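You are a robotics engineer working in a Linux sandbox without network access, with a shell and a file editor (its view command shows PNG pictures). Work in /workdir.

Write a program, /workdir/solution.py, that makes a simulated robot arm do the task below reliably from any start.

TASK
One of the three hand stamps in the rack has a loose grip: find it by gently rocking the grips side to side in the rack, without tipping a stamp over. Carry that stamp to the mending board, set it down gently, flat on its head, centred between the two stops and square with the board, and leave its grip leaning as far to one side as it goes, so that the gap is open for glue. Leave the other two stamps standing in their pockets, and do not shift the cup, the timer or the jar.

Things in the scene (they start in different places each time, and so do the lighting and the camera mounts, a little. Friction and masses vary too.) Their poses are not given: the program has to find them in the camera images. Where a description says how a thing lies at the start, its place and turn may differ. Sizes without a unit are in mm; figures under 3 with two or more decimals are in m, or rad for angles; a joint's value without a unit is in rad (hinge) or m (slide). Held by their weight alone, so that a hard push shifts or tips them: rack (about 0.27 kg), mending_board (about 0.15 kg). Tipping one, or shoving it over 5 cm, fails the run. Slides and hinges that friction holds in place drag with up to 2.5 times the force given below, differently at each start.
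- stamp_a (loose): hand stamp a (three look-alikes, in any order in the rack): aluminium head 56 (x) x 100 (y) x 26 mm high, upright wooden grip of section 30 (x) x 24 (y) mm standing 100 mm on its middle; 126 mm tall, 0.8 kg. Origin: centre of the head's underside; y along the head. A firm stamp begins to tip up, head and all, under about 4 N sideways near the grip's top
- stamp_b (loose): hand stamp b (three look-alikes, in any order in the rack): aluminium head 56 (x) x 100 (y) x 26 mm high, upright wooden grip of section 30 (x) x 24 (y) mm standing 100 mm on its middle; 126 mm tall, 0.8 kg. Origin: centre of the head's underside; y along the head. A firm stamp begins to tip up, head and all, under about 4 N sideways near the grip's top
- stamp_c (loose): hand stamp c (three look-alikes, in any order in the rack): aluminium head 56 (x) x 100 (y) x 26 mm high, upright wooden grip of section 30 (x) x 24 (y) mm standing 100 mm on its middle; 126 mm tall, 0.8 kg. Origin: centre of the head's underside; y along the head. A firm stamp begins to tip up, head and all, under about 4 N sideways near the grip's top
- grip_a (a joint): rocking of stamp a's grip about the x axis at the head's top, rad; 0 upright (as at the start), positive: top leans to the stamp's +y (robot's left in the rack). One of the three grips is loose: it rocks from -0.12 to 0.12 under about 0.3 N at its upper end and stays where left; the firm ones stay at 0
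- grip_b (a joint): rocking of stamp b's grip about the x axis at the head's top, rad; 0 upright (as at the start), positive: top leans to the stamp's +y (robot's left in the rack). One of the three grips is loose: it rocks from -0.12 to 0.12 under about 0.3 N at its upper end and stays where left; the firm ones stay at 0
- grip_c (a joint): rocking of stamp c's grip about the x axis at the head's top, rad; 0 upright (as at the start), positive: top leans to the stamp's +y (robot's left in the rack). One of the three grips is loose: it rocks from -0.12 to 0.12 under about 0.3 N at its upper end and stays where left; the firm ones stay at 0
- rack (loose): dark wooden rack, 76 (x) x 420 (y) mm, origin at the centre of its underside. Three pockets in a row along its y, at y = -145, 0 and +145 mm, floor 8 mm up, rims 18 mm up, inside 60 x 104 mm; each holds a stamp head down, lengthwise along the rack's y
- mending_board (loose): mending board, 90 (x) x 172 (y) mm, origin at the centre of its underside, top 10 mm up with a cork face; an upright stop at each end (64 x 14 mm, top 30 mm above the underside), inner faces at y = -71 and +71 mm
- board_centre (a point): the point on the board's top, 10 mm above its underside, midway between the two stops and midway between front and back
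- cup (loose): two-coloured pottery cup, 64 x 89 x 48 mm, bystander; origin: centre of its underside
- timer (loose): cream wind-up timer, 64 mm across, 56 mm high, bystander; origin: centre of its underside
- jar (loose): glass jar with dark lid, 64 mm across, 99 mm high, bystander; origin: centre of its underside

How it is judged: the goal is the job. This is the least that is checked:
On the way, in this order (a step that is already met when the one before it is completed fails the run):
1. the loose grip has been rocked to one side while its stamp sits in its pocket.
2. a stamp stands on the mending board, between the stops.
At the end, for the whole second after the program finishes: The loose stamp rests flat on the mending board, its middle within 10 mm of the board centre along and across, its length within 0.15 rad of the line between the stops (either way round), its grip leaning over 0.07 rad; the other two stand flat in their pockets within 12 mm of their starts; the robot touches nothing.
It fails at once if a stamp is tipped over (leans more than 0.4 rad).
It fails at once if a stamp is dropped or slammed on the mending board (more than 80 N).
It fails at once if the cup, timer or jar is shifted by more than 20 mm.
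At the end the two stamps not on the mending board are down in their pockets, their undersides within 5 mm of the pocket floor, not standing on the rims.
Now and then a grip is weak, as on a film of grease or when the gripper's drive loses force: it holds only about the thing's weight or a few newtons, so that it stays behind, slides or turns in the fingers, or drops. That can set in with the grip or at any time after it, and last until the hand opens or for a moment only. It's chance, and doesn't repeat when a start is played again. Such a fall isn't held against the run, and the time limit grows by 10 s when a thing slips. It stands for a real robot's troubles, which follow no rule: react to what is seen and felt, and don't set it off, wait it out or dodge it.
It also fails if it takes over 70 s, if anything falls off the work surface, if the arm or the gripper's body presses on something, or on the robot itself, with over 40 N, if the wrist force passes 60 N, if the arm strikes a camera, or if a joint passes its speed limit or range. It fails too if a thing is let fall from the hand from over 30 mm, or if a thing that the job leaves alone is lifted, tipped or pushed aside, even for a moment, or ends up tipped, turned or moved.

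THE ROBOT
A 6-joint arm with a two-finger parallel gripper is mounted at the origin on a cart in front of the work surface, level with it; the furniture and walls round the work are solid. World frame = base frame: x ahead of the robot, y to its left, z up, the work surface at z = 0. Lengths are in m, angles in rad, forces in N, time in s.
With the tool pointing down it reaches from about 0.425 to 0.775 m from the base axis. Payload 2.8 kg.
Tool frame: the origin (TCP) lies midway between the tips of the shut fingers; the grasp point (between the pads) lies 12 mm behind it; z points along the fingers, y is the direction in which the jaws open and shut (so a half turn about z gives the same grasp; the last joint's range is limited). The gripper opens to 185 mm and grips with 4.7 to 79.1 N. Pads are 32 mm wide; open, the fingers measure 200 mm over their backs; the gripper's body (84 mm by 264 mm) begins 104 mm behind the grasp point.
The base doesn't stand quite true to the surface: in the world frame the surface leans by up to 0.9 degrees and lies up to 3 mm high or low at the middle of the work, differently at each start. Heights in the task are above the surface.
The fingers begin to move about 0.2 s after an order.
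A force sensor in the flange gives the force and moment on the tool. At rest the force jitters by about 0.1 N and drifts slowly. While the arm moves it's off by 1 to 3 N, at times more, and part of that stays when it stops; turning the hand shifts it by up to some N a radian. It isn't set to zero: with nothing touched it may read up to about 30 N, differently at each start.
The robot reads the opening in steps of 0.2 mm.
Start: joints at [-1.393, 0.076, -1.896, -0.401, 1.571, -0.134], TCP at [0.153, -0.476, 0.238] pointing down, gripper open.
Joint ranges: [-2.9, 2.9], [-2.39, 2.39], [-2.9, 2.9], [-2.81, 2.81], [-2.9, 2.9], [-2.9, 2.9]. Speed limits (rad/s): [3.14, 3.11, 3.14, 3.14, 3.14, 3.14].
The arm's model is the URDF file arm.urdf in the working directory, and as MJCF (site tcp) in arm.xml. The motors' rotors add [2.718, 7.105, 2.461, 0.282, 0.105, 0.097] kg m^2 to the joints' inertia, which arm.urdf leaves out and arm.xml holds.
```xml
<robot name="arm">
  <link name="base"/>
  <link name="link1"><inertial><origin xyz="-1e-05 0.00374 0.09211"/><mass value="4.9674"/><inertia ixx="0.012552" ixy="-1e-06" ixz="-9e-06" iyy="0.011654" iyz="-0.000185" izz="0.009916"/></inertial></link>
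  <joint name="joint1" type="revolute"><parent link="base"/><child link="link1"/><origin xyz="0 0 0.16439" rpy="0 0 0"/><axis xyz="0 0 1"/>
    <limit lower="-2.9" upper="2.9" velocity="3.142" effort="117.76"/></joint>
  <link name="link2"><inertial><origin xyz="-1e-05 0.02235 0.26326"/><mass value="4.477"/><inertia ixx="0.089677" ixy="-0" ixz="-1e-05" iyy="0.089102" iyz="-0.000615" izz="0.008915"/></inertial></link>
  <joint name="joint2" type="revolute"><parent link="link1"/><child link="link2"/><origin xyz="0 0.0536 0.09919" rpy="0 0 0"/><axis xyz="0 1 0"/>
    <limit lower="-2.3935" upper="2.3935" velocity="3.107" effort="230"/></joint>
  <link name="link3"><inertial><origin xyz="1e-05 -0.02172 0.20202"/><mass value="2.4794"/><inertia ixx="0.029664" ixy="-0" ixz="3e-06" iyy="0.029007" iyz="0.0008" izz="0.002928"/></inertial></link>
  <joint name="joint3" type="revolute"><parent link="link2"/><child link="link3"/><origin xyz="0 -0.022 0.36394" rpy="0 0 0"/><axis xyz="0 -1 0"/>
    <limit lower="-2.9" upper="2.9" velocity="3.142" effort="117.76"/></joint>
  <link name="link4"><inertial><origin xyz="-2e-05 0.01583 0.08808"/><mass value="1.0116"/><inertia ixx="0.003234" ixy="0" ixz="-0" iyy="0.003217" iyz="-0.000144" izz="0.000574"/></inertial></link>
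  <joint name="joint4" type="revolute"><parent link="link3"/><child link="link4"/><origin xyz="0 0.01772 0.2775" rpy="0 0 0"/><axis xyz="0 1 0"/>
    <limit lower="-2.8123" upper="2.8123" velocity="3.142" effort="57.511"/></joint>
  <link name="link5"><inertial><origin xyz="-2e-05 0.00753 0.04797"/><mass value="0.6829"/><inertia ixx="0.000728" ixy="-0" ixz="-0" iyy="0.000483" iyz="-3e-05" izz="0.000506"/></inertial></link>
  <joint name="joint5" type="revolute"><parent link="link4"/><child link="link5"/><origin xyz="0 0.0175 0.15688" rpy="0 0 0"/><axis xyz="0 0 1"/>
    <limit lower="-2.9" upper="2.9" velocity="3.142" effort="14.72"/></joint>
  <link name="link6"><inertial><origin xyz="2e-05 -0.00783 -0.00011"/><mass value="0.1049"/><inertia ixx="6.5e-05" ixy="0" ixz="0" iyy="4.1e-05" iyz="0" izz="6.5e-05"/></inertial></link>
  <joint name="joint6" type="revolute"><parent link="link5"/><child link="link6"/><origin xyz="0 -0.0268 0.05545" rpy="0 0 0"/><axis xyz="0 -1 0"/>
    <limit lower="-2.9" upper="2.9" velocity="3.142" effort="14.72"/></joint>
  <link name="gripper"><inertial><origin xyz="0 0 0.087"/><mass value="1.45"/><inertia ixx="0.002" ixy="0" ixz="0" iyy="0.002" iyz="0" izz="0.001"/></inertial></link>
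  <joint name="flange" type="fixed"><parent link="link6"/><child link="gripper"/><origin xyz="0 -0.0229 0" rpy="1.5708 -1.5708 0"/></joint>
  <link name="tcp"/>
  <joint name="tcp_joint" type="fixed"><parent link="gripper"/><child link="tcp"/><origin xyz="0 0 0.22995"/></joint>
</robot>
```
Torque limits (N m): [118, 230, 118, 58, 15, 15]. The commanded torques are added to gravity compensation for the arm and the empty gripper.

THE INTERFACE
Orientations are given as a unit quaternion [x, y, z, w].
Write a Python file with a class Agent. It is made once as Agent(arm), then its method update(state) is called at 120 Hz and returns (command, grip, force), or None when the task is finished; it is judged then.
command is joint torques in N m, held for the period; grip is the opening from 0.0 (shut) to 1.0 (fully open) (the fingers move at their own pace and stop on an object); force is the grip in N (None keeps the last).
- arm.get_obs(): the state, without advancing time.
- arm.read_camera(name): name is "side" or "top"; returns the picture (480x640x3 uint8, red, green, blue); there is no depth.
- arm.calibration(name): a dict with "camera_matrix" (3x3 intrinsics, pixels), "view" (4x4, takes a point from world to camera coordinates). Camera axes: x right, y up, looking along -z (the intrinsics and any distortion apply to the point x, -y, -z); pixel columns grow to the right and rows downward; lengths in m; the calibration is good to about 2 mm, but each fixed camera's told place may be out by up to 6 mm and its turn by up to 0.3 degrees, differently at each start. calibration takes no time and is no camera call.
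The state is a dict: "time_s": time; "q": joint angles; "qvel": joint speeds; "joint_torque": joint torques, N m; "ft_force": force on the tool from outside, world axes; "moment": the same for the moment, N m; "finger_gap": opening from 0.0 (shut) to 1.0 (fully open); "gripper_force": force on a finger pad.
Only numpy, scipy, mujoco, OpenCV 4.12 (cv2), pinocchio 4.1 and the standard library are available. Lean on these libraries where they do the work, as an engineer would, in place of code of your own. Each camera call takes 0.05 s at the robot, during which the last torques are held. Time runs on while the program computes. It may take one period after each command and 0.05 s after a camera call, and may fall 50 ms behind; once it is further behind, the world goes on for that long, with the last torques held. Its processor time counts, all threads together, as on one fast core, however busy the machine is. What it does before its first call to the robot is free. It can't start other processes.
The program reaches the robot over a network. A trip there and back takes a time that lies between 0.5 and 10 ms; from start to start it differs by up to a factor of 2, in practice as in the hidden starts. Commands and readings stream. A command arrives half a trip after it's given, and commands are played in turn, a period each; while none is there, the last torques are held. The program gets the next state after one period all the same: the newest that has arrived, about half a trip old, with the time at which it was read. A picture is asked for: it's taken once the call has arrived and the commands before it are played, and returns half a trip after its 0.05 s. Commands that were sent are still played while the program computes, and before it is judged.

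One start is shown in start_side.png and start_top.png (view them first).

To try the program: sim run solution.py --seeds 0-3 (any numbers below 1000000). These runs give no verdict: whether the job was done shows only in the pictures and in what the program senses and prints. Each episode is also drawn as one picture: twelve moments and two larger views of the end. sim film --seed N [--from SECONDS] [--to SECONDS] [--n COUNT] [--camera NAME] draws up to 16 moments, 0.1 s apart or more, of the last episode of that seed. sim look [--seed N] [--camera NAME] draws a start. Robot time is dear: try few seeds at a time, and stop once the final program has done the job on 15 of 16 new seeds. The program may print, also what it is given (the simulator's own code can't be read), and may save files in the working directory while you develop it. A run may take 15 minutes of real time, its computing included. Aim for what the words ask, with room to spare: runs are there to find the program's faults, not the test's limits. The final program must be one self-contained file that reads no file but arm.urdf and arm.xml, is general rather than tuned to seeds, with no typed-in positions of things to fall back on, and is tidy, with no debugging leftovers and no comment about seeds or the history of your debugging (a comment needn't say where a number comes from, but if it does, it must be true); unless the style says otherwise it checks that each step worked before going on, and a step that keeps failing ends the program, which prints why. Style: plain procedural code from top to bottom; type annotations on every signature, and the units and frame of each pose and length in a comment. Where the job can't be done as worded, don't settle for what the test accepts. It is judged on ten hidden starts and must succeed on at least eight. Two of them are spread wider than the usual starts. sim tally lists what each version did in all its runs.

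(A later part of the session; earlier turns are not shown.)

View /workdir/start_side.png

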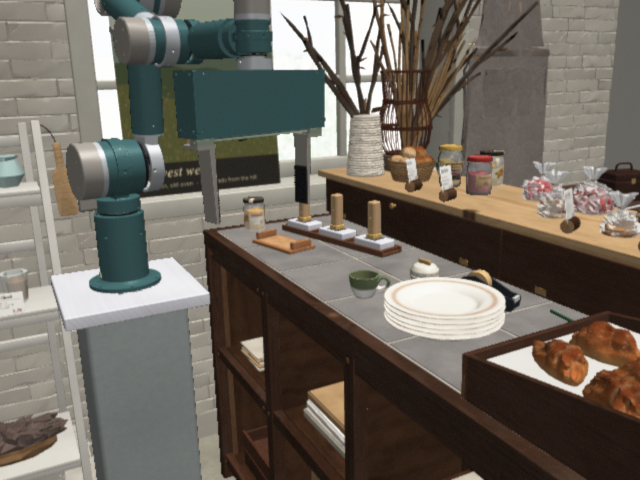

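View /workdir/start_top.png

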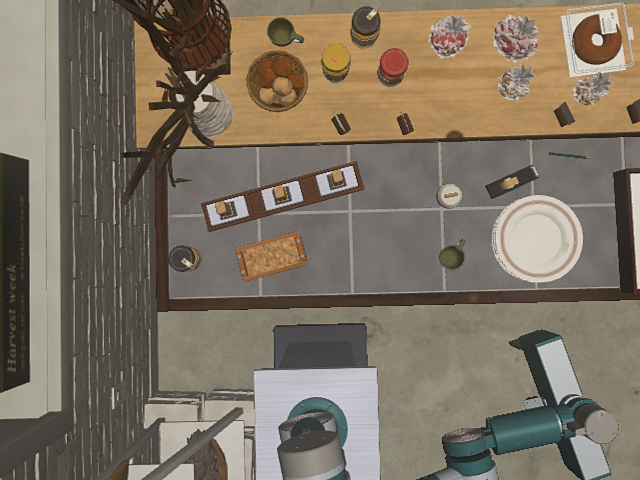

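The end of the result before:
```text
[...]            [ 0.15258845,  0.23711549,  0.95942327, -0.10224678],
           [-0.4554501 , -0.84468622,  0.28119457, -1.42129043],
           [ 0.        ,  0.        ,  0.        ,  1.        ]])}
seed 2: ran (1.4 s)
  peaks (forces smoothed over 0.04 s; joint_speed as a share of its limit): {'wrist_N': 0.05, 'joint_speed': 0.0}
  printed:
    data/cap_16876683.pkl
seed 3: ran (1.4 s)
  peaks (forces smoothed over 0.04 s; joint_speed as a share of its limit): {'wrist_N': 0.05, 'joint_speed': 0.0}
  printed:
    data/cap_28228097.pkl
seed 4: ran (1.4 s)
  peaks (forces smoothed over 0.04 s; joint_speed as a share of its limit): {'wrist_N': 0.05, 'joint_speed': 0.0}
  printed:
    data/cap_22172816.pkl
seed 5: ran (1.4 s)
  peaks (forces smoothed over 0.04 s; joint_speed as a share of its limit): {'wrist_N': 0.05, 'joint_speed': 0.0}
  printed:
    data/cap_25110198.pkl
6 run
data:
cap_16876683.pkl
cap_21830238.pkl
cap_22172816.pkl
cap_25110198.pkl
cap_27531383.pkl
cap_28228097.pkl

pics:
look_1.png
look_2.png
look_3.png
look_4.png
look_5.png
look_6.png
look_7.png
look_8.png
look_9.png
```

```bash
cd /workdir; i=0; for n in 21830238 27531383 16876683 28228097 22172816 25110198; do mv data/cap_$n.pkl data/s$i.pkl; i=$((i+1)); done
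python3 -c "
import cv2,numpy as np,pickle
r=[]
for i in range(6):
    d=pickle.load(open(f'data/s{i}.pkl','rb'))
    for n in ('top','side'): print(n,np.linalg.inv(d[n][1]['view'])[:3,3].round(3),d[n][1]['camera_matrix'].ravel()[[0,2,5]].round(1),d[n][1].keys())
d=pickle.load(open('data/s0.pkl','rb'))
a=cv2.resize(d['top'][0][150:290,180:380,::-1],None,fx=6,fy=6,interpolation=cv2.INTER_CUBIC)
b=cv2.resize(d['side'][0][175:275,225:425,::-1],None,fx=6,fy=6,interpolation=cv2.INTER_CUBIC)
cv2.imwrite('m.png',np.vstack([a,b]))
"
```

View /workdir/m.png

```text
top [ 0.453 -0.032  1.6  ] [610.6 324.3 225.7] dict_keys(['camera_matrix', 'view'])
side [-0.23  -1.418  0.446] [620.7 329.4 236.9] dict_keys(['camera_matrix', 'view'])
top [ 0.472 -0.028  1.593] [610.6 324.3 225.7] dict_keys(['camera_matrix', 'view'])
side [-0.206 -1.409  0.488] [620.7 329.4 236.9] dict_keys(['camera_matrix', 'view'])
top [ 0.435 -0.054  1.621] [610.6 324.3 225.7] dict_keys(['camera_matrix', 'view'])
side [-0.208 -1.419  0.456] [620.7 329.4 236.9] dict_keys(['camera_matrix', 'view'])
top [ 0.43  -0.044  1.613] [610.6 324.3 225.7] dict_keys(['camera_matrix', 'view'])
side [-0.237 -1.419  0.45 ] [620.7 329.4 236.9] dict_keys(['camera_matrix', 'view'])
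top [ 0.469 -0.026  1.593] [610.6 324.3 225.7] dict_keys(['camera_matrix', 'view'])
side [-0.218 -1.407  0.492] [620.7 329.4 236.9] dict_keys(['camera_matrix', 'view'])
top [ 0.428 -0.051  1.62 ] [610.6 324.3 225.7] dict_keys(['camera_matrix', 'view'])
side [-0.2   -1.425  0.444] [620.7 329.4 236.9] dict_keys(['camera_matrix', 'view'])
```

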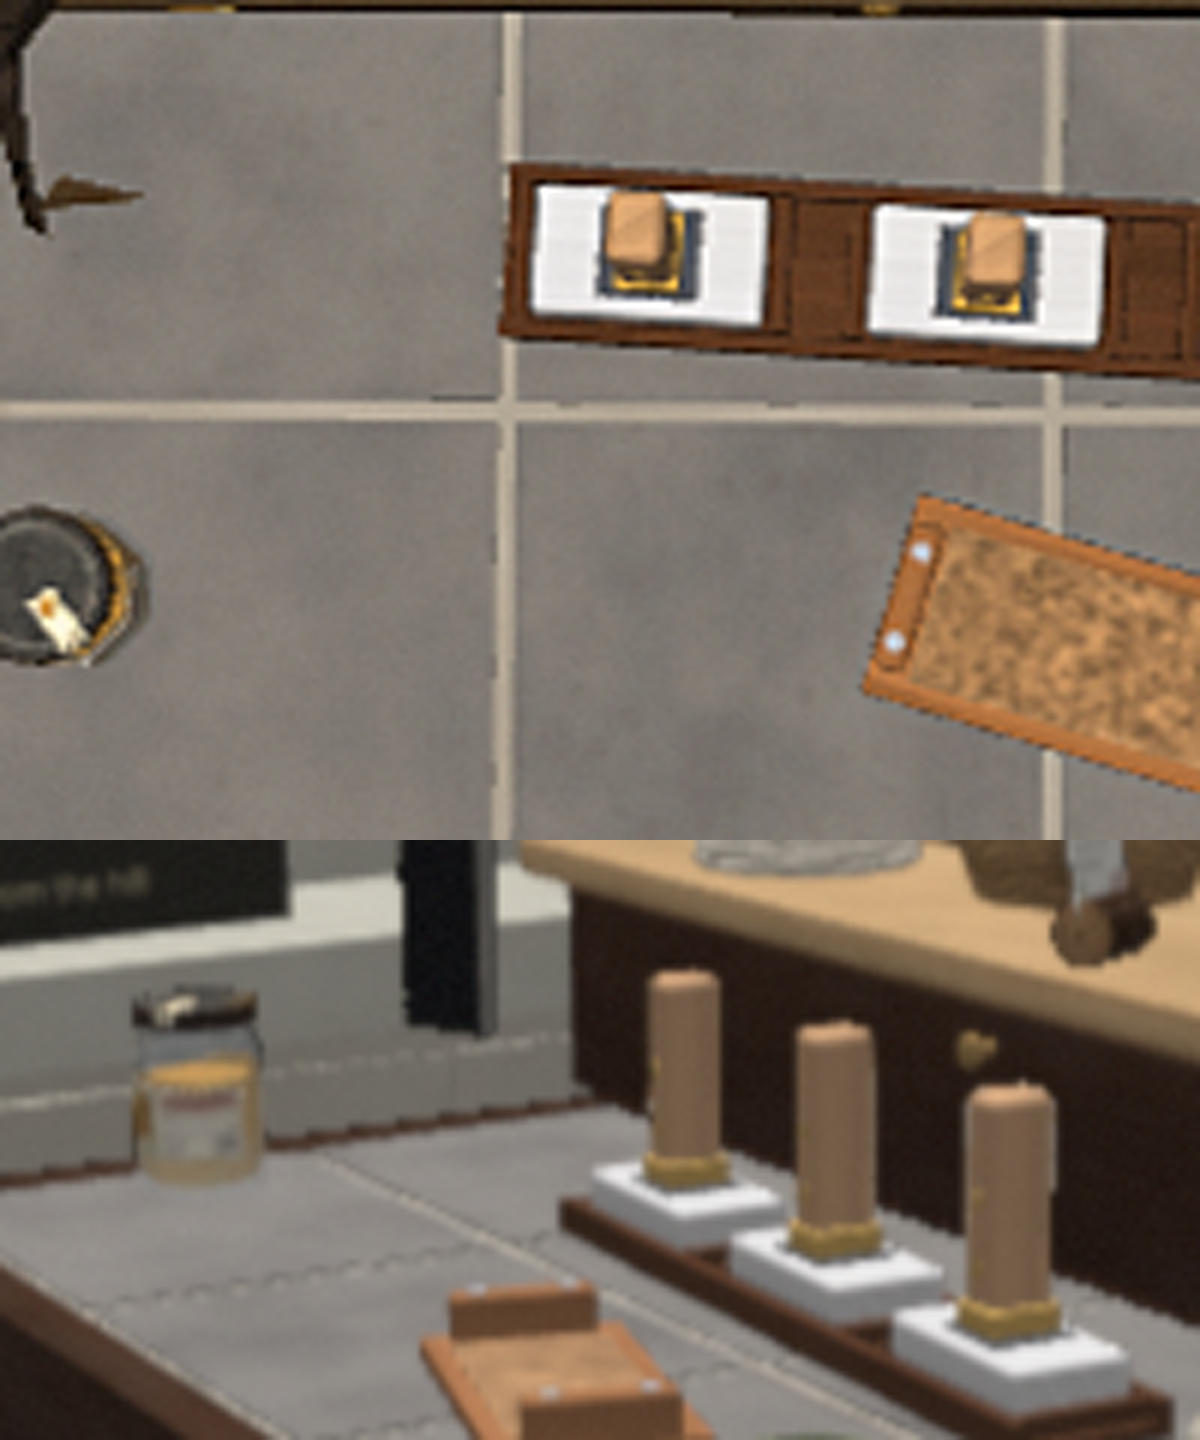

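```bash
cd /workdir; python3 -c "
import cv2,numpy as np,pickle
d=pickle.load(open('data/s1.pkl','rb'))
def P(n):
    c=d[n][1]; return c['camera_matrix']@np.diag([1,-1,-1])@c['view'][:3]
def tri(a,b):
    X=cv2.triangulatePoints(P('top'),P('side'),np.array(a,float),np.array(b,float)).ravel(); X=X/X[3]
    e=[(P(n)@X)[:2]/(P(n)@X)[2]-p for n,p in(('top',a),('side',b))]
    return X[:3].round(3),np.round(e,1).ravel()
print('shelf corner',tri((132,145),(314,167)))
print('tag1',tri((337,121),(411,183)))
print('tag2',tri((402,121),(446,192)))
print('vase base',tri((209,115),(362,168)))
print('counter front corner',tri((152,307),(199,227)))
print('red jar lid',tri((391,61),(477,156)))
print('grip top L',tri((199,173),(316,179)))
print('jar lid',tri((187,244),(259,196)))
a=cv2.resize(d['top'][0][40:240,100:400,::-1],None,fx=4,fy=4,interpolation=cv2.INTER_CUBIC)
b=cv2.resize(d['side'][0][0:260,200:500,::-1],None,fx=4,fy=4,interpolation=cv2.INTER_CUBIC)
cv2.imwrite('m.png',np.vstack([a,b]))
"
for s in $(seq 10 39); do sim look --seed $s --camera top >/dev/null; done; python3 -c "
import cv2,numpy as np
ims=[cv2.imread(f'pics/look_{i}.png')[120:320,140:520] for i in range(10,40)]
cv2.imwrite('m2.png',np.vstack([np.hstack(ims[i:i+5]) for i in range(0,30,5)]))
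"
```

View /workdir/m.png

View /workdir/m2.png

```text
shelf corner (array([0.715, 0.416, 0.132]), array([ 1.8, -3.8, -2.9,  0.1]))
tag1 (array([ 0.756, -0.075,  0.154]), array([ 1.7, -2.6, -2.6,  0.4]))
tag2 (array([ 0.752, -0.229,  0.157]), array([ 1.5, -2.2, -2.4,  0.5]))
vase base (array([0.782, 0.226, 0.148]), array([ 2.6, -4.6, -3.9,  0.4]))
counter front corner (array([ 0.311,  0.415, -0.012]), array([ 1. , -3.3, -2.8, -0.3]))
red jar lid (array([ 0.874, -0.197,  0.23 ]), array([ 1.9, -2.4, -2.5,  0.7]))
grip top L (array([0.643, 0.259, 0.125]), array([ 1.4, -2.8, -2.4,  0.1]))
jar lid (array([0.471, 0.3  , 0.086]), array([ 0.9, -2.3, -2. , -0.1]))
```

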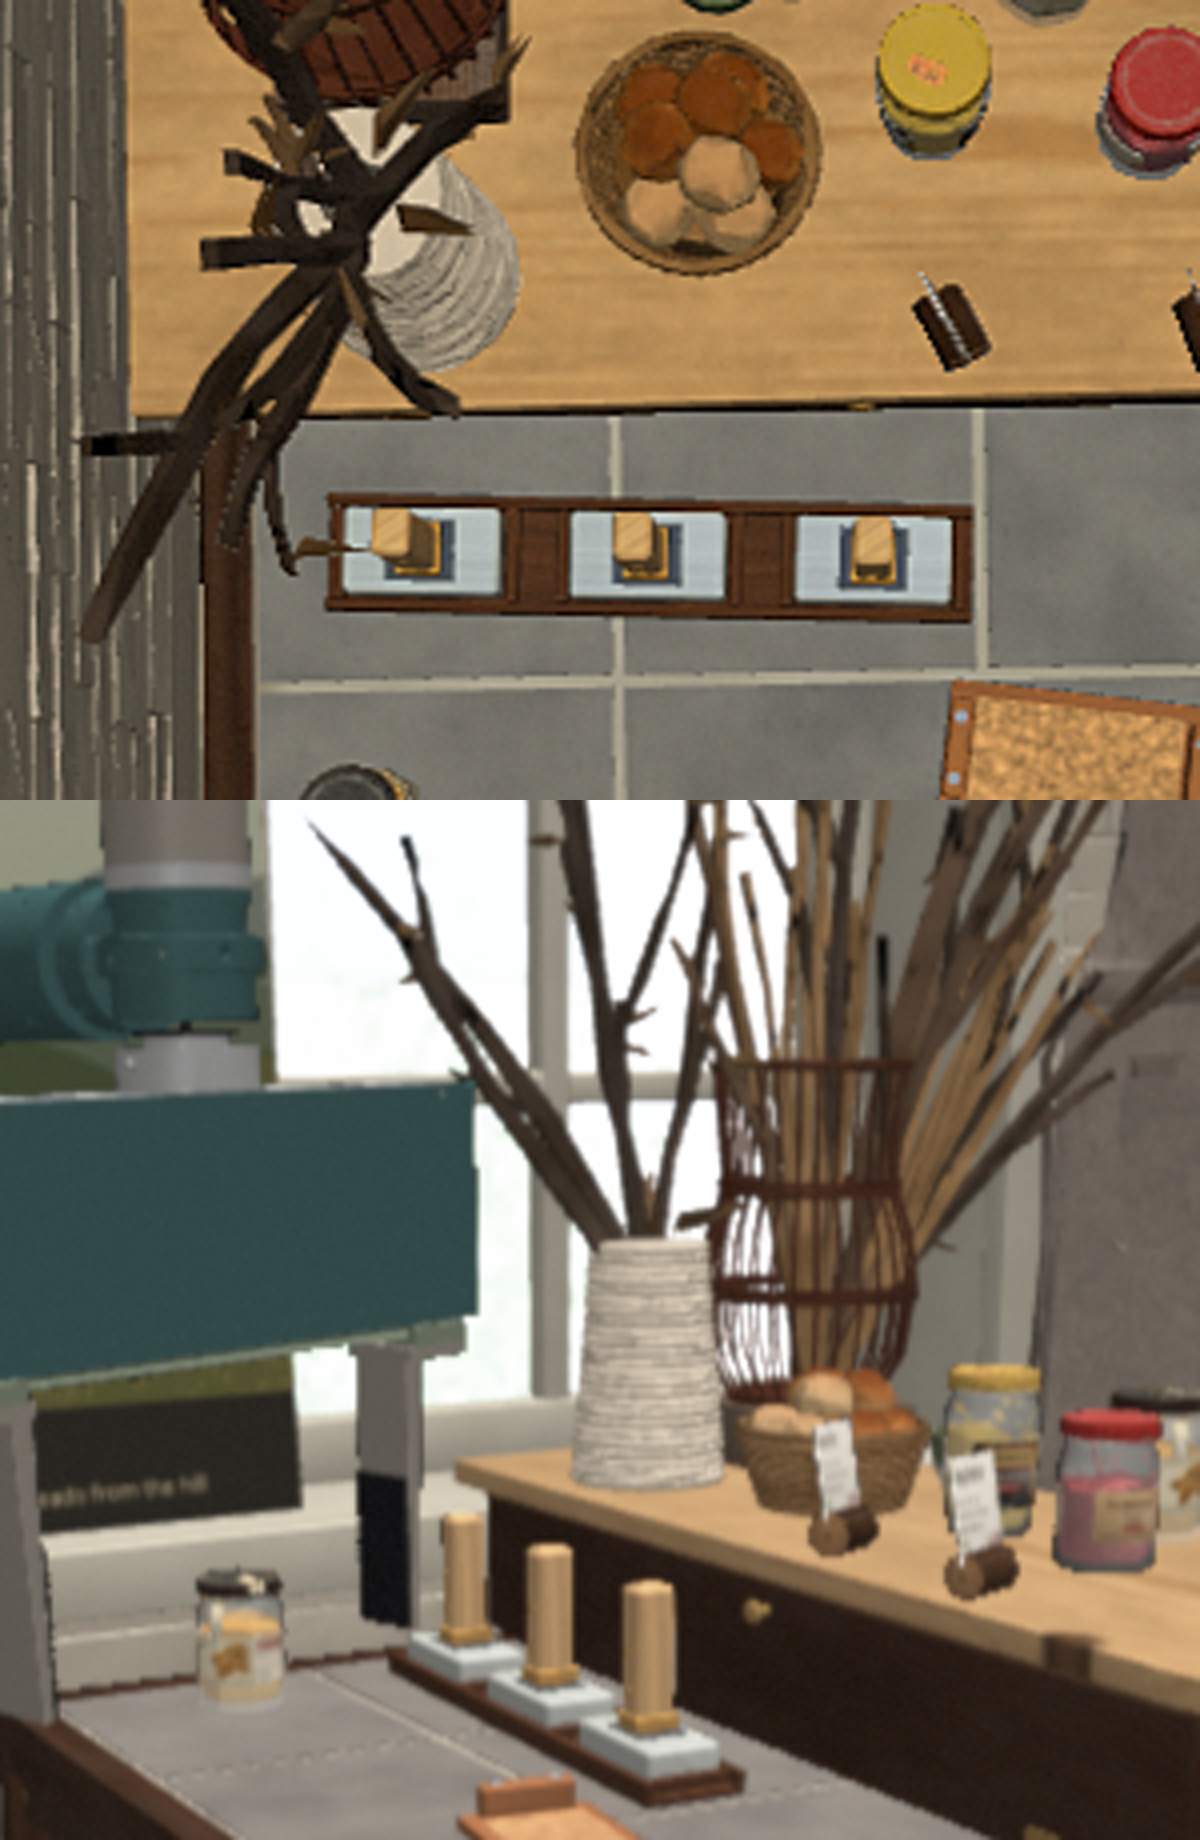

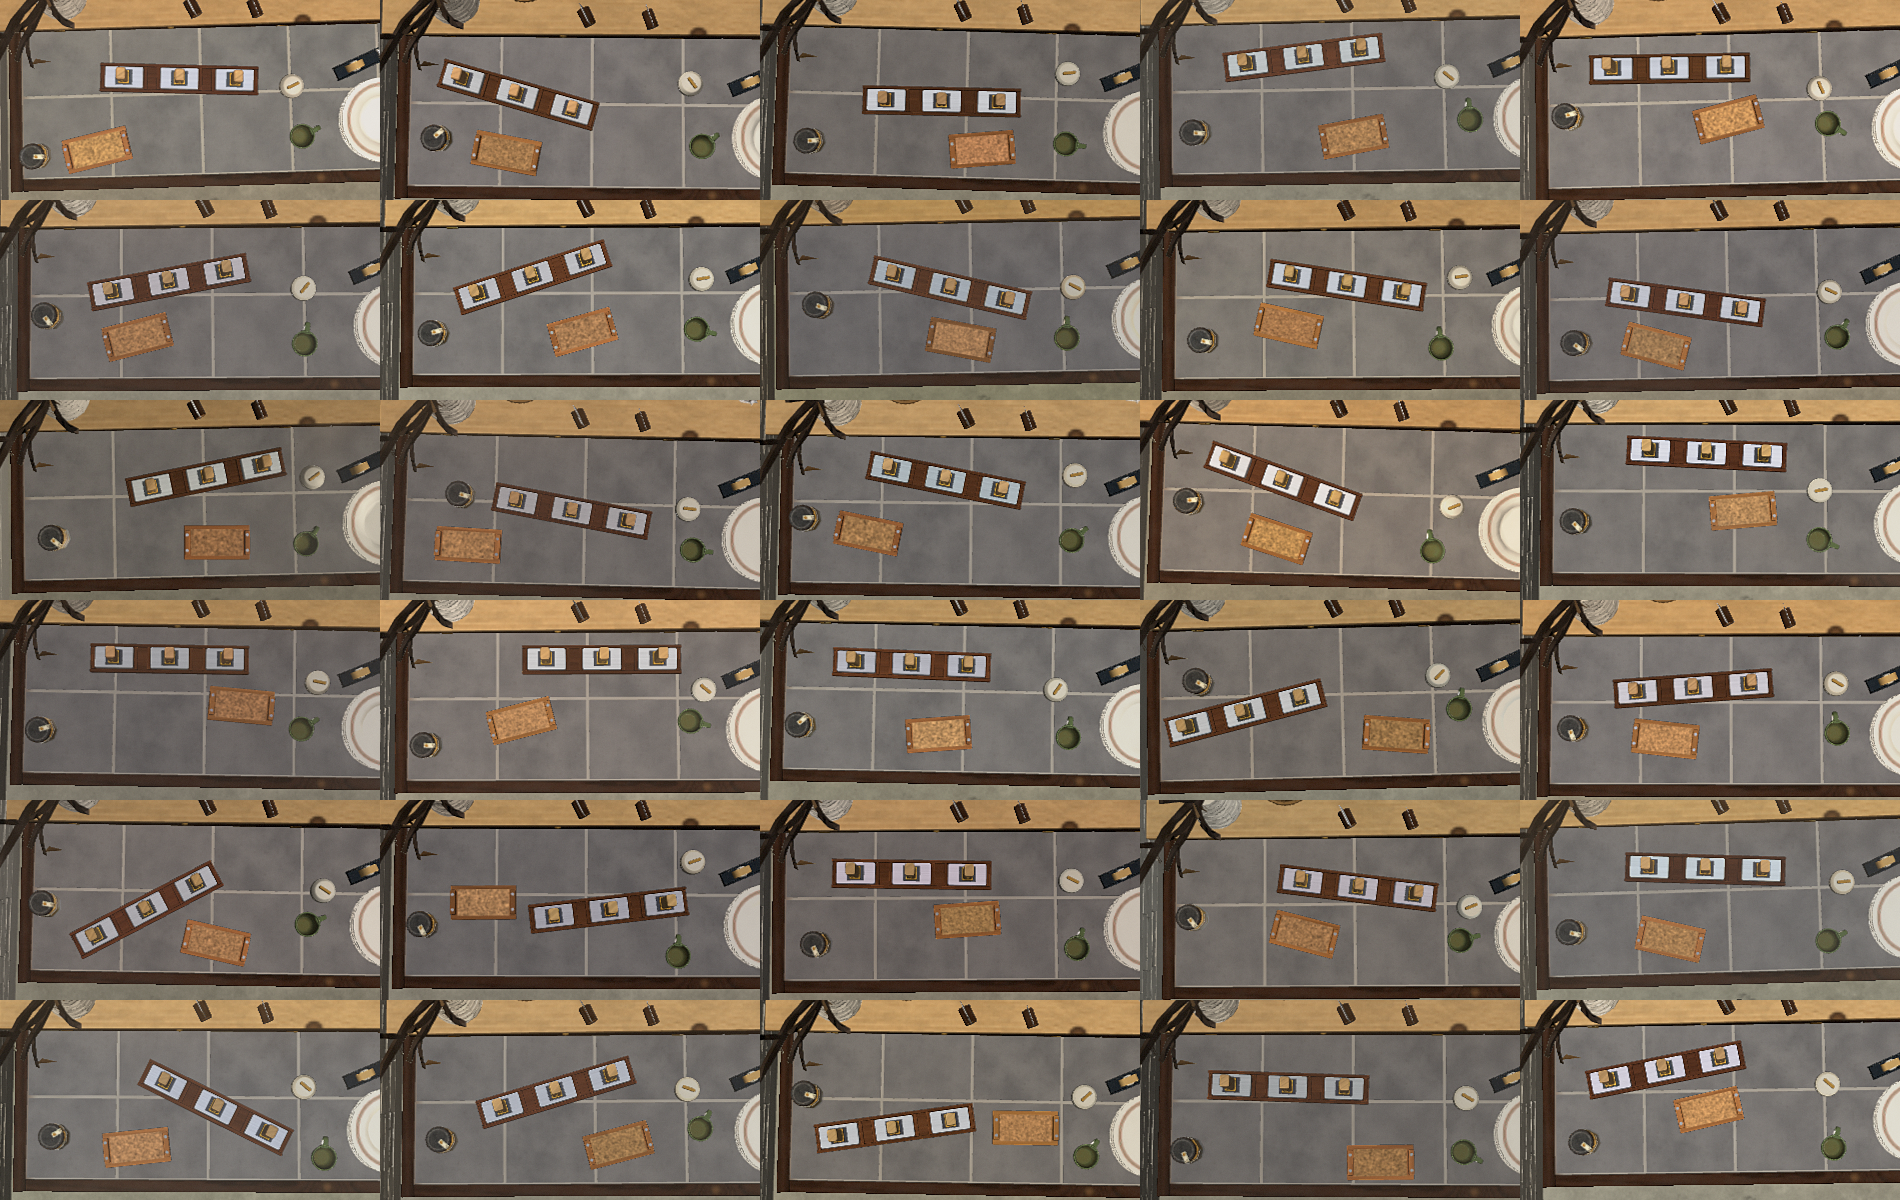

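```bash
cd /workdir; cat > exp1.py <<'E'
import numpy as np, pickle, mujoco, pinocchio as pin
DT=1/120
class Agent:
    def __init__(s,arm):
        s.arm=arm; s.m=mujoco.MjModel.from_xml_path('arm.xml'); s.m.opt.gravity[:]=0; s.d=mujoco.MjData(s.m)
        s.g=None; s.log=[]; s.pics=[]; s.I=np.zeros(6); s.grip=0.35
    def fk(s,q):
        s.d.qpos[:]=q; mujoco.mj_kinematics(s.m,s.d); mujoco.mj_comPos(s.m,s.d)
        J=np.zeros((6,6)); mujoco.mj_jacSite(s.m,s.d,J[:3],J[3:],0)
        return s.d.site_xpos[0].copy(),s.d.site_xmat[0].reshape(3,3).copy(),J
    def tick(s,p):
        c,n=np.cos(p[3]),np.sin(p[3]); R=np.array([[c,-n,0],[n,c,0],[0,0,1]])@s.R0
        q=s.q.copy()
        for _ in range(2):
            x,Rc,J=s.fk(q); q+=np.linalg.solve(J,np.r_[p[:3]-x,pin.log3(R@Rc.T)])
        v=(q-s.q)/DT; a=(v-s.v)/DT
        if len(s.log)<1: v*=0;a*=0
        s.q,s.v,s.p=q,v,p
        e=q-s.st['q']-v*DT; w=22
        s.I+=e*DT
        s.d.qpos[:]=q; s.d.qvel[:]=v; s.d.qacc[:]=a+w*w*(e+5*s.I)+1.6*w*(v-s.st['qvel']); mujoco.mj_inverse(s.m,s.d)
        t=s.d.qfrc_inverse.copy()
        s.log.append(dict(s.st,qr=q,vr=v,ar=a,tau=t,p=p,x=s.fk(s.st['q'])[0]))
        return t,s.grip,20.
    def move(s,p,T):
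        p0=s.p.copy(); p=np.array(p); n=int(T/DT)
        for i in range(1,n+1):
            u=i/n; yield s.tick(p0+(p-p0)*u**3*(10-15*u+6*u*u))
    def pic(s):
        s.pics.append(dict({n:(s.arm.read_camera(n),s.arm.calibration(n)) for n in('top','side')},st=s.st,p=s.p))
    def run(s):
        s.q=s.st['q'].copy(); s.v=np.zeros(6); x,R,_=s.fk(s.q); print(x,R.round(3))
        sg=np.sign(R[0,1]); s.R0=np.diag([-sg,sg,-1.]); M=R@s.R0.T
        s.p=np.r_[x,np.arctan2(M[1,0],M[0,0])]; print(s.p)
        yield from s.move([.5,-.25,.22,-.3],1.5)
        yield from s.move([.58,0,.17,0],1.2)
        yield from s.move(s.p,.6); s.pic(); print(s.q)
        yield from s.move(s.p+[0,.02,0,0],2)
        yield from s.move(s.p,.5)
        yield from s.move(s.p+[0,-.04,0,0],2)
        yield from s.move(s.p,.5)
        yield from s.move(s.p+[0,0,.03,0],1)
        yield from s.move(s.p+[0,0,-.03,0],1)
        s.grip=1.
        yield from s.move([.55,.2,.17,0.4],1.)
        yield from s.move(s.p,.6); s.pic()
        s.grip=0.
        yield from s.move([.52,-.15,.17,-0.4],1.3)
        yield from s.move(s.p,.6); s.pic()
        pickle.dump((s.log,s.pics),open('data/exp1.pkl','wb'))
    def update(s,st):
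        s.st=st
        if s.g is None: s.g=s.run()
        return next(s.g,None)
E
sim run exp1.py --seeds 1; python3 -c "import matplotlib; print('mpl')"
```

```text
seed 1: ran (15.49 s, 0.08 s of it while the program computed)
  peaks (forces smoothed over 0.04 s; joint_speed as a share of its limit): {'wrist_N': 2.18, 'joint_speed': 0.34}
  printed:
    [ 0.15331952 -0.47542159  0.23772135] [[ 0.307 -0.952 -0.   ]
     [-0.952 -0.307  0.002]
     [-0.002 -0.    -1.   ]]
    [ 0.15331952 -0.47542159  0.23772135 -1.25902063]
    [-0.11546297  0.37199455 -1.78269049 -0.58388914  1.57079268 -0.11546664]
seed 1 drawn, picture: /workdir/pics/film_7_1.png
1 run
Traceback (most recent call last):
  File "<string>", line 1, in <module>
    import matplotlib; print('mpl')
    ^^^^^^^^^^^^^^^^^
ModuleNotFoundError: No module named 'matplotlib'
```

```bash
cd /workdir; cat > plot.py <<'E'
import cv2,numpy as np
def plot(t,panels,fn='m.png',W=1700,H=220):
    out=[];cols=[(0,0,220),(0,150,0),(220,0,0),(0,160,200),(200,0,200),(90,90,90)]
    for name,y in panels:
        y=np.array(y,float).reshape(len(t),-1); im=np.full((H,W,3),255,np.uint8); lo,hi=y.min(),y.max()+1e-9
        X=lambda v:60+(v-t[0])/(t[-1]-t[0])*(W-70); Y=lambda v:H-15-(v-lo)/(hi-lo)*(H-30)
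        st=1 if t[-1]-t[0]>4 else .2
        for s in np.arange(np.ceil(t[0]),t[-1],st): cv2.line(im,(int(X(s)),0),(int(X(s)),H),(225,)*3); cv2.putText(im,'%g'%round(s,1),(int(X(s)),H-2),0,.35,(0,0,0))
        for v in np.linspace(lo,hi,5): cv2.line(im,(60,int(Y(v))),(W,int(Y(v))),(225,)*3); cv2.putText(im,'%.3g'%v,(0,int(Y(v))),0,.4,(0,0,0))
        for k in range(y.shape[1]): cv2.polylines(im,[np.c_[X(t),Y(y[:,k])].astype(np.int32)],False,cols[k])
        cv2.putText(im,name,(70,14),0,.5,(0,0,0)); out.append(im)
    cv2.imwrite(fn,np.vstack(out))
E
python3 -c "
from plot import *;import pickle
L,P=pickle.load(open('data/exp1.pkl','rb'));g=lambda k:np.array([l[k] for l in L]);t=g('time_s')
plot(t,[('xerr mm',(g('x')-g('p')[:,:3])*1e3),('qerr mrad',(g('qr')-g('vr')/120-g('q'))*1e3),('vr',g('vr').clip(-.1,.1)),('tau',g('tau')),('F',g('ft_force')-g('ft_force')[0]),('M',g('moment')),('gap',g('finger_gap')),('gf',g('gripper_force'))])
print(np.unique(np.diff(t).round(4),return_counts=True),t[:5])
cv2.imwrite('m2.png',np.vstack([np.hstack([p[n][0][...,::-1] for p in P]) for n in('top','side')]))
"
```

View /workdir/m.png

View /workdir/m2.png

```text
(array([0.0083, 0.0084, 0.1083, 0.1167]), array([1102,  551,    1,    1])) [0.     0.0083 0.0167 0.025  0.0333]
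```

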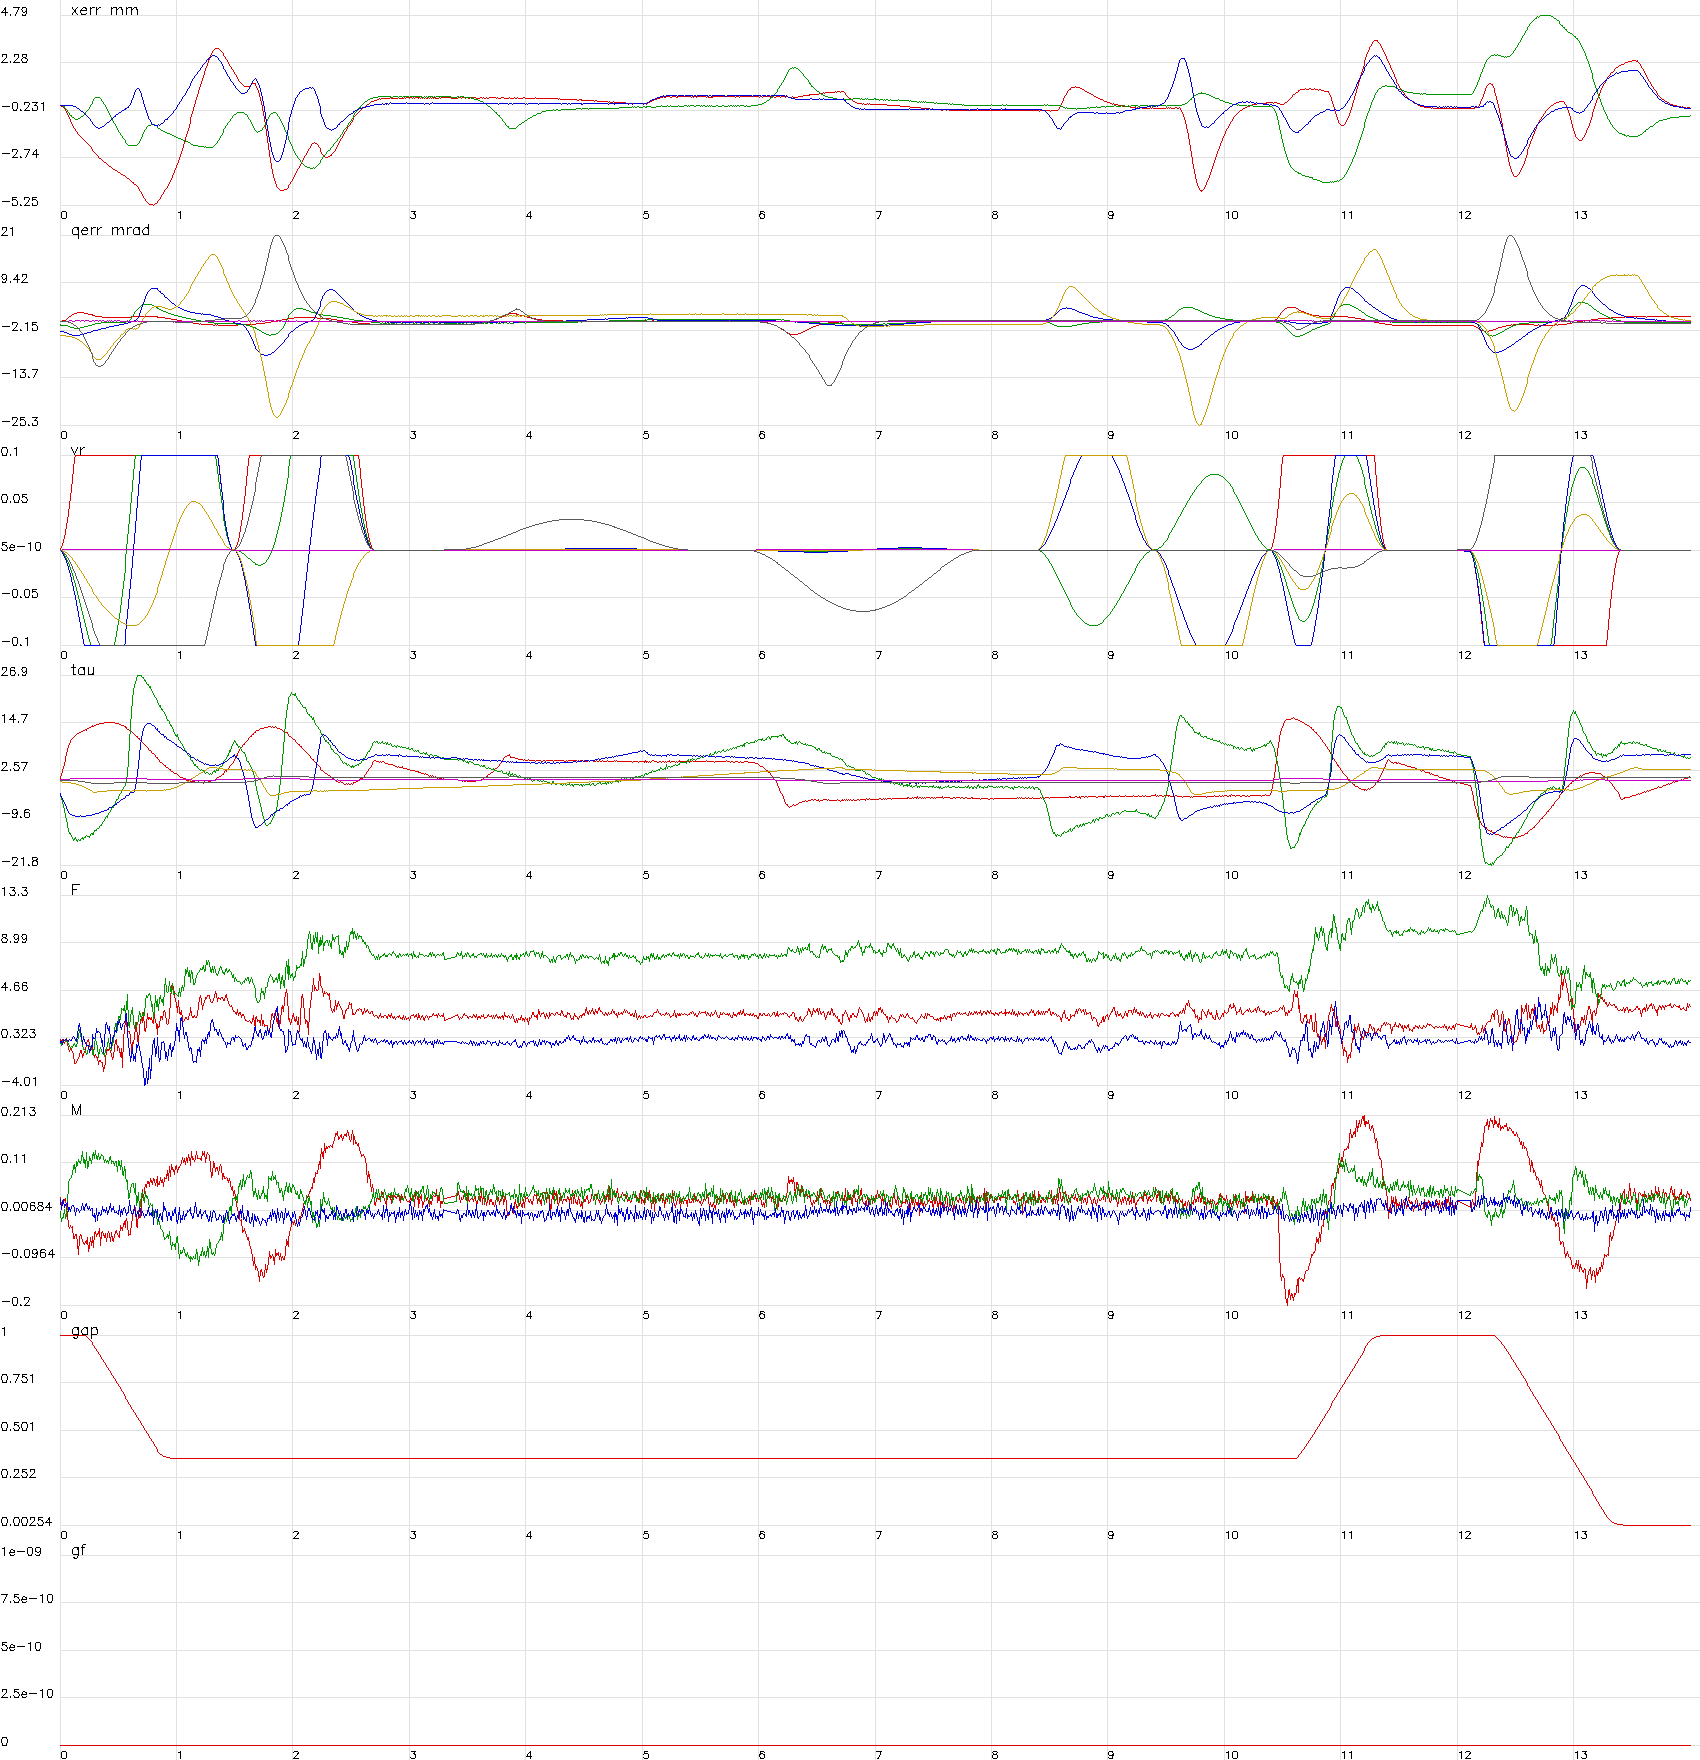

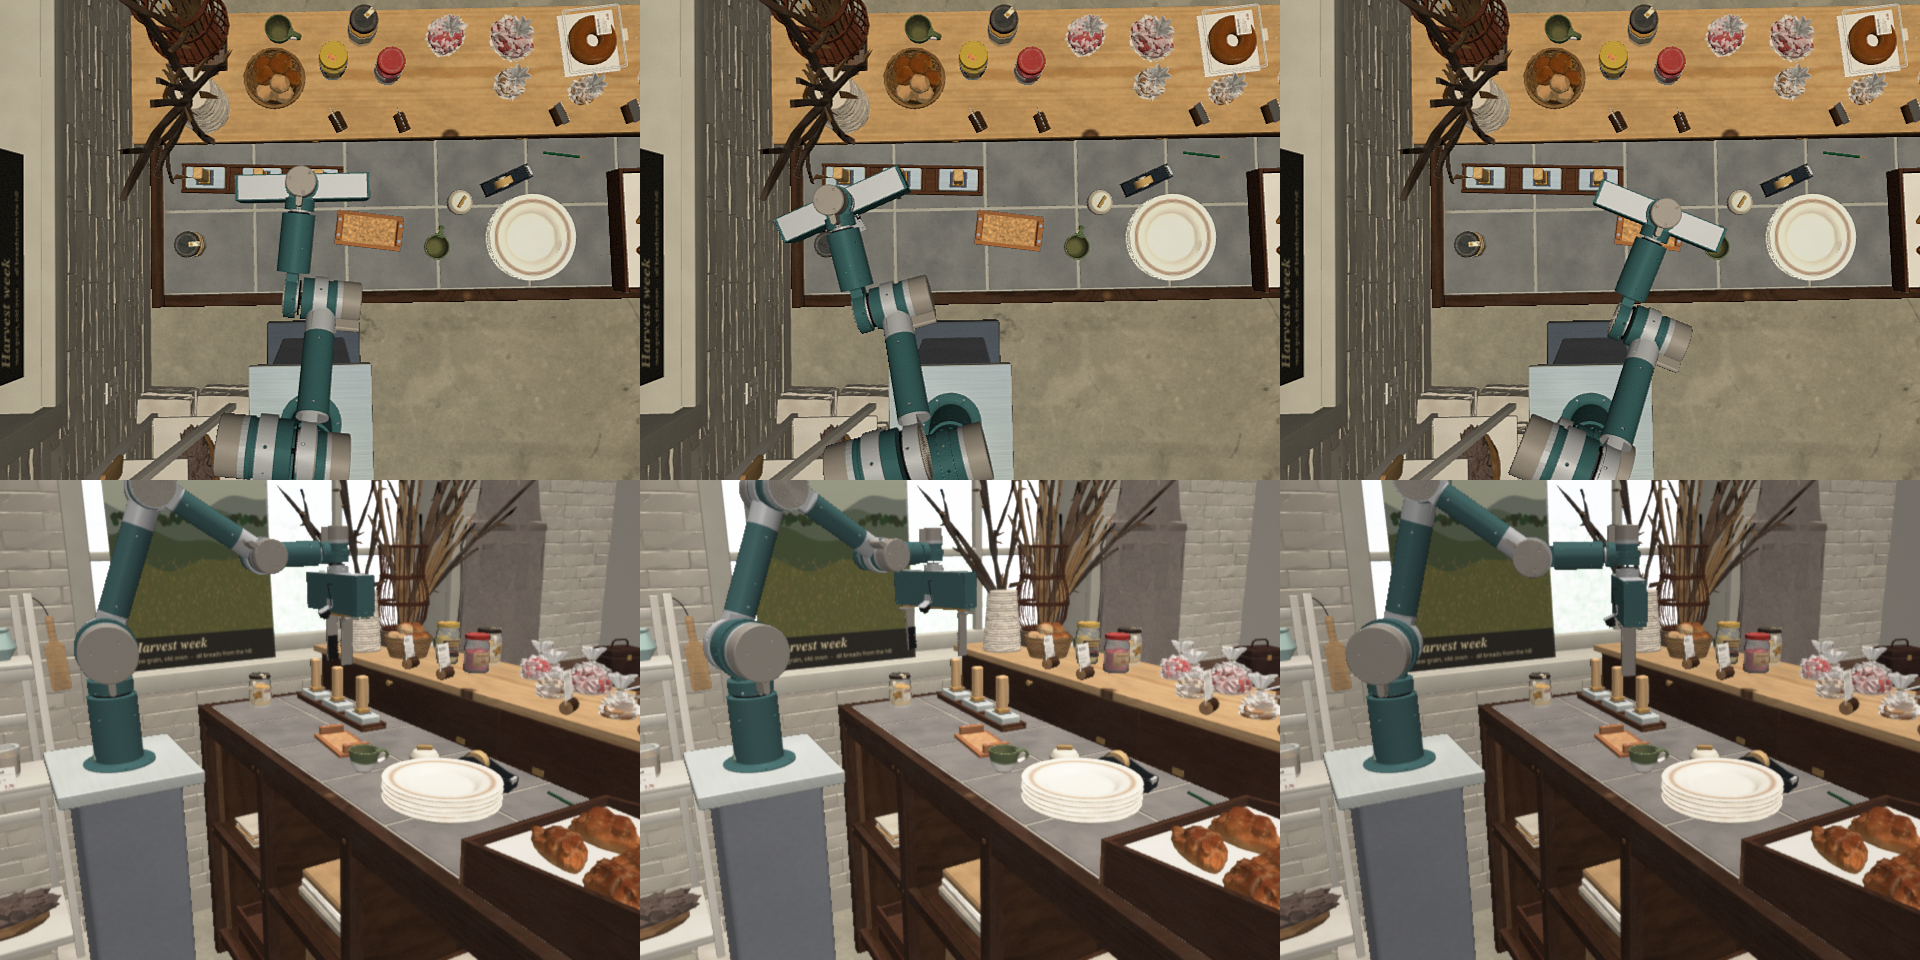

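```bash
cd /workdir; python3 -c "
from plot import *;import pickle,mujoco
from scipy.signal import savgol_filter as sg
L,P=pickle.load(open('data/exp1.pkl','rb'));g=lambda k:np.array([l[k] for l in L])
m=mujoco.MjModel.from_xml_path('arm.xml');m.opt.gravity[:]=0;d=mujoco.MjData(m)
v=sg(g('qvel'),11,2,axis=0);a=sg(g('qvel'),11,2,deriv=1,delta=1/120,axis=0);r=[]
for q,vv,aa,t in zip(g('q'),v,a,np.roll(g('tau'),2,0)):
    d.qpos[:]=q;d.qvel[:]=vv;d.qacc[:]=aa;mujoco.mj_inverse(m,d);r.append(t-d.qfrc_inverse)
r=np.array(r)
for j in range(6):
    k=abs(v[:,j])>.01
    if k.sum()>10:
        A=np.c_[np.sign(v[k,j]),v[k,j],np.ones(k.sum())];c=np.linalg.lstsq(A,r[k,j],rcond=None)[0];print(j,c.round(2),(A@c-r[k,j]).std().round(2))
print(g('tau')[:,4].min(),g('tau')[:,4].max(),g('q')[340:390].std(0),g('qvel')[340:390].std(0))
out=[]
for z in(.185,.205):
  row=[]
  for p in P:
    im,c=p['top'];Pm=c['camera_matrix']@np.diag([1,-1,-1])@c['view'][:3];x=p['p'];cs,sn=np.cos(x[3]),np.sin(x[3])
    A=np.array([[cs,-sn,x[0]],[sn,cs,x[1]],[0,0,x[2]+z],[0,0,1]])@np.array([[0,-.0005,.08],[-.0005,0,.16],[0,0,1]])
    w=cv2.warpPerspective(im[...,::-1],Pm@A,(640,320),flags=cv2.WARP_INVERSE_MAP|cv2.INTER_CUBIC);cv2.rectangle(w,(56,76),(584,244),(0,0,255));row.append(w)
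  out.append(np.hstack(row))
row=[]
for p in P:
    im,c=p['side'];Pm=c['camera_matrix']@np.diag([1,-1,-1])@c['view'][:3];x=p['p'];cs,sn=np.cos(x[3]),np.sin(x[3])
    u=Pm@np.r_[x[:3],1];u0=int(u[0]/u[2])-64;w=cv2.resize(im[70:210,u0:u0+128,::-1],None,fx=5,fy=5,interpolation=cv2.INTER_CUBIC)
    for y,z in((0,0),(-.132,.116),(-.132,.2),(-.132,.22)):
        u=Pm@np.r_[x[:3]+[-sn*y,cs*y,z],1];cv2.circle(w,tuple(((u[:2]/u[2]-[u0,70]+.5)*5).astype(int)),3,(0,0,255),-1)
    row.append(w)
out.append(np.hstack(row))
cv2.imwrite('m.png',np.vstack(out))
"
```

View /workdir/m.png

```text
0 [ 4.72  4.55 -0.02] 0.22
1 [ 9.78 10.99 -0.05] 0.48
2 [6.38 6.67 0.  ] 0.28
3 [2.7  1.37 0.  ] 0.05
5 [ 0.71  0.37 -0.  ] 0.01
-0.45006780281592695 0.42408393850029347 [1.97936475e-05 2.06404623e-05 1.70487872e-05 1.70126519e-05
 1.78644602e-05 1.67475136e-05] [0.00061543 0.00052143 0.00063404 0.00060433 0.00047016 0.00056981]
```

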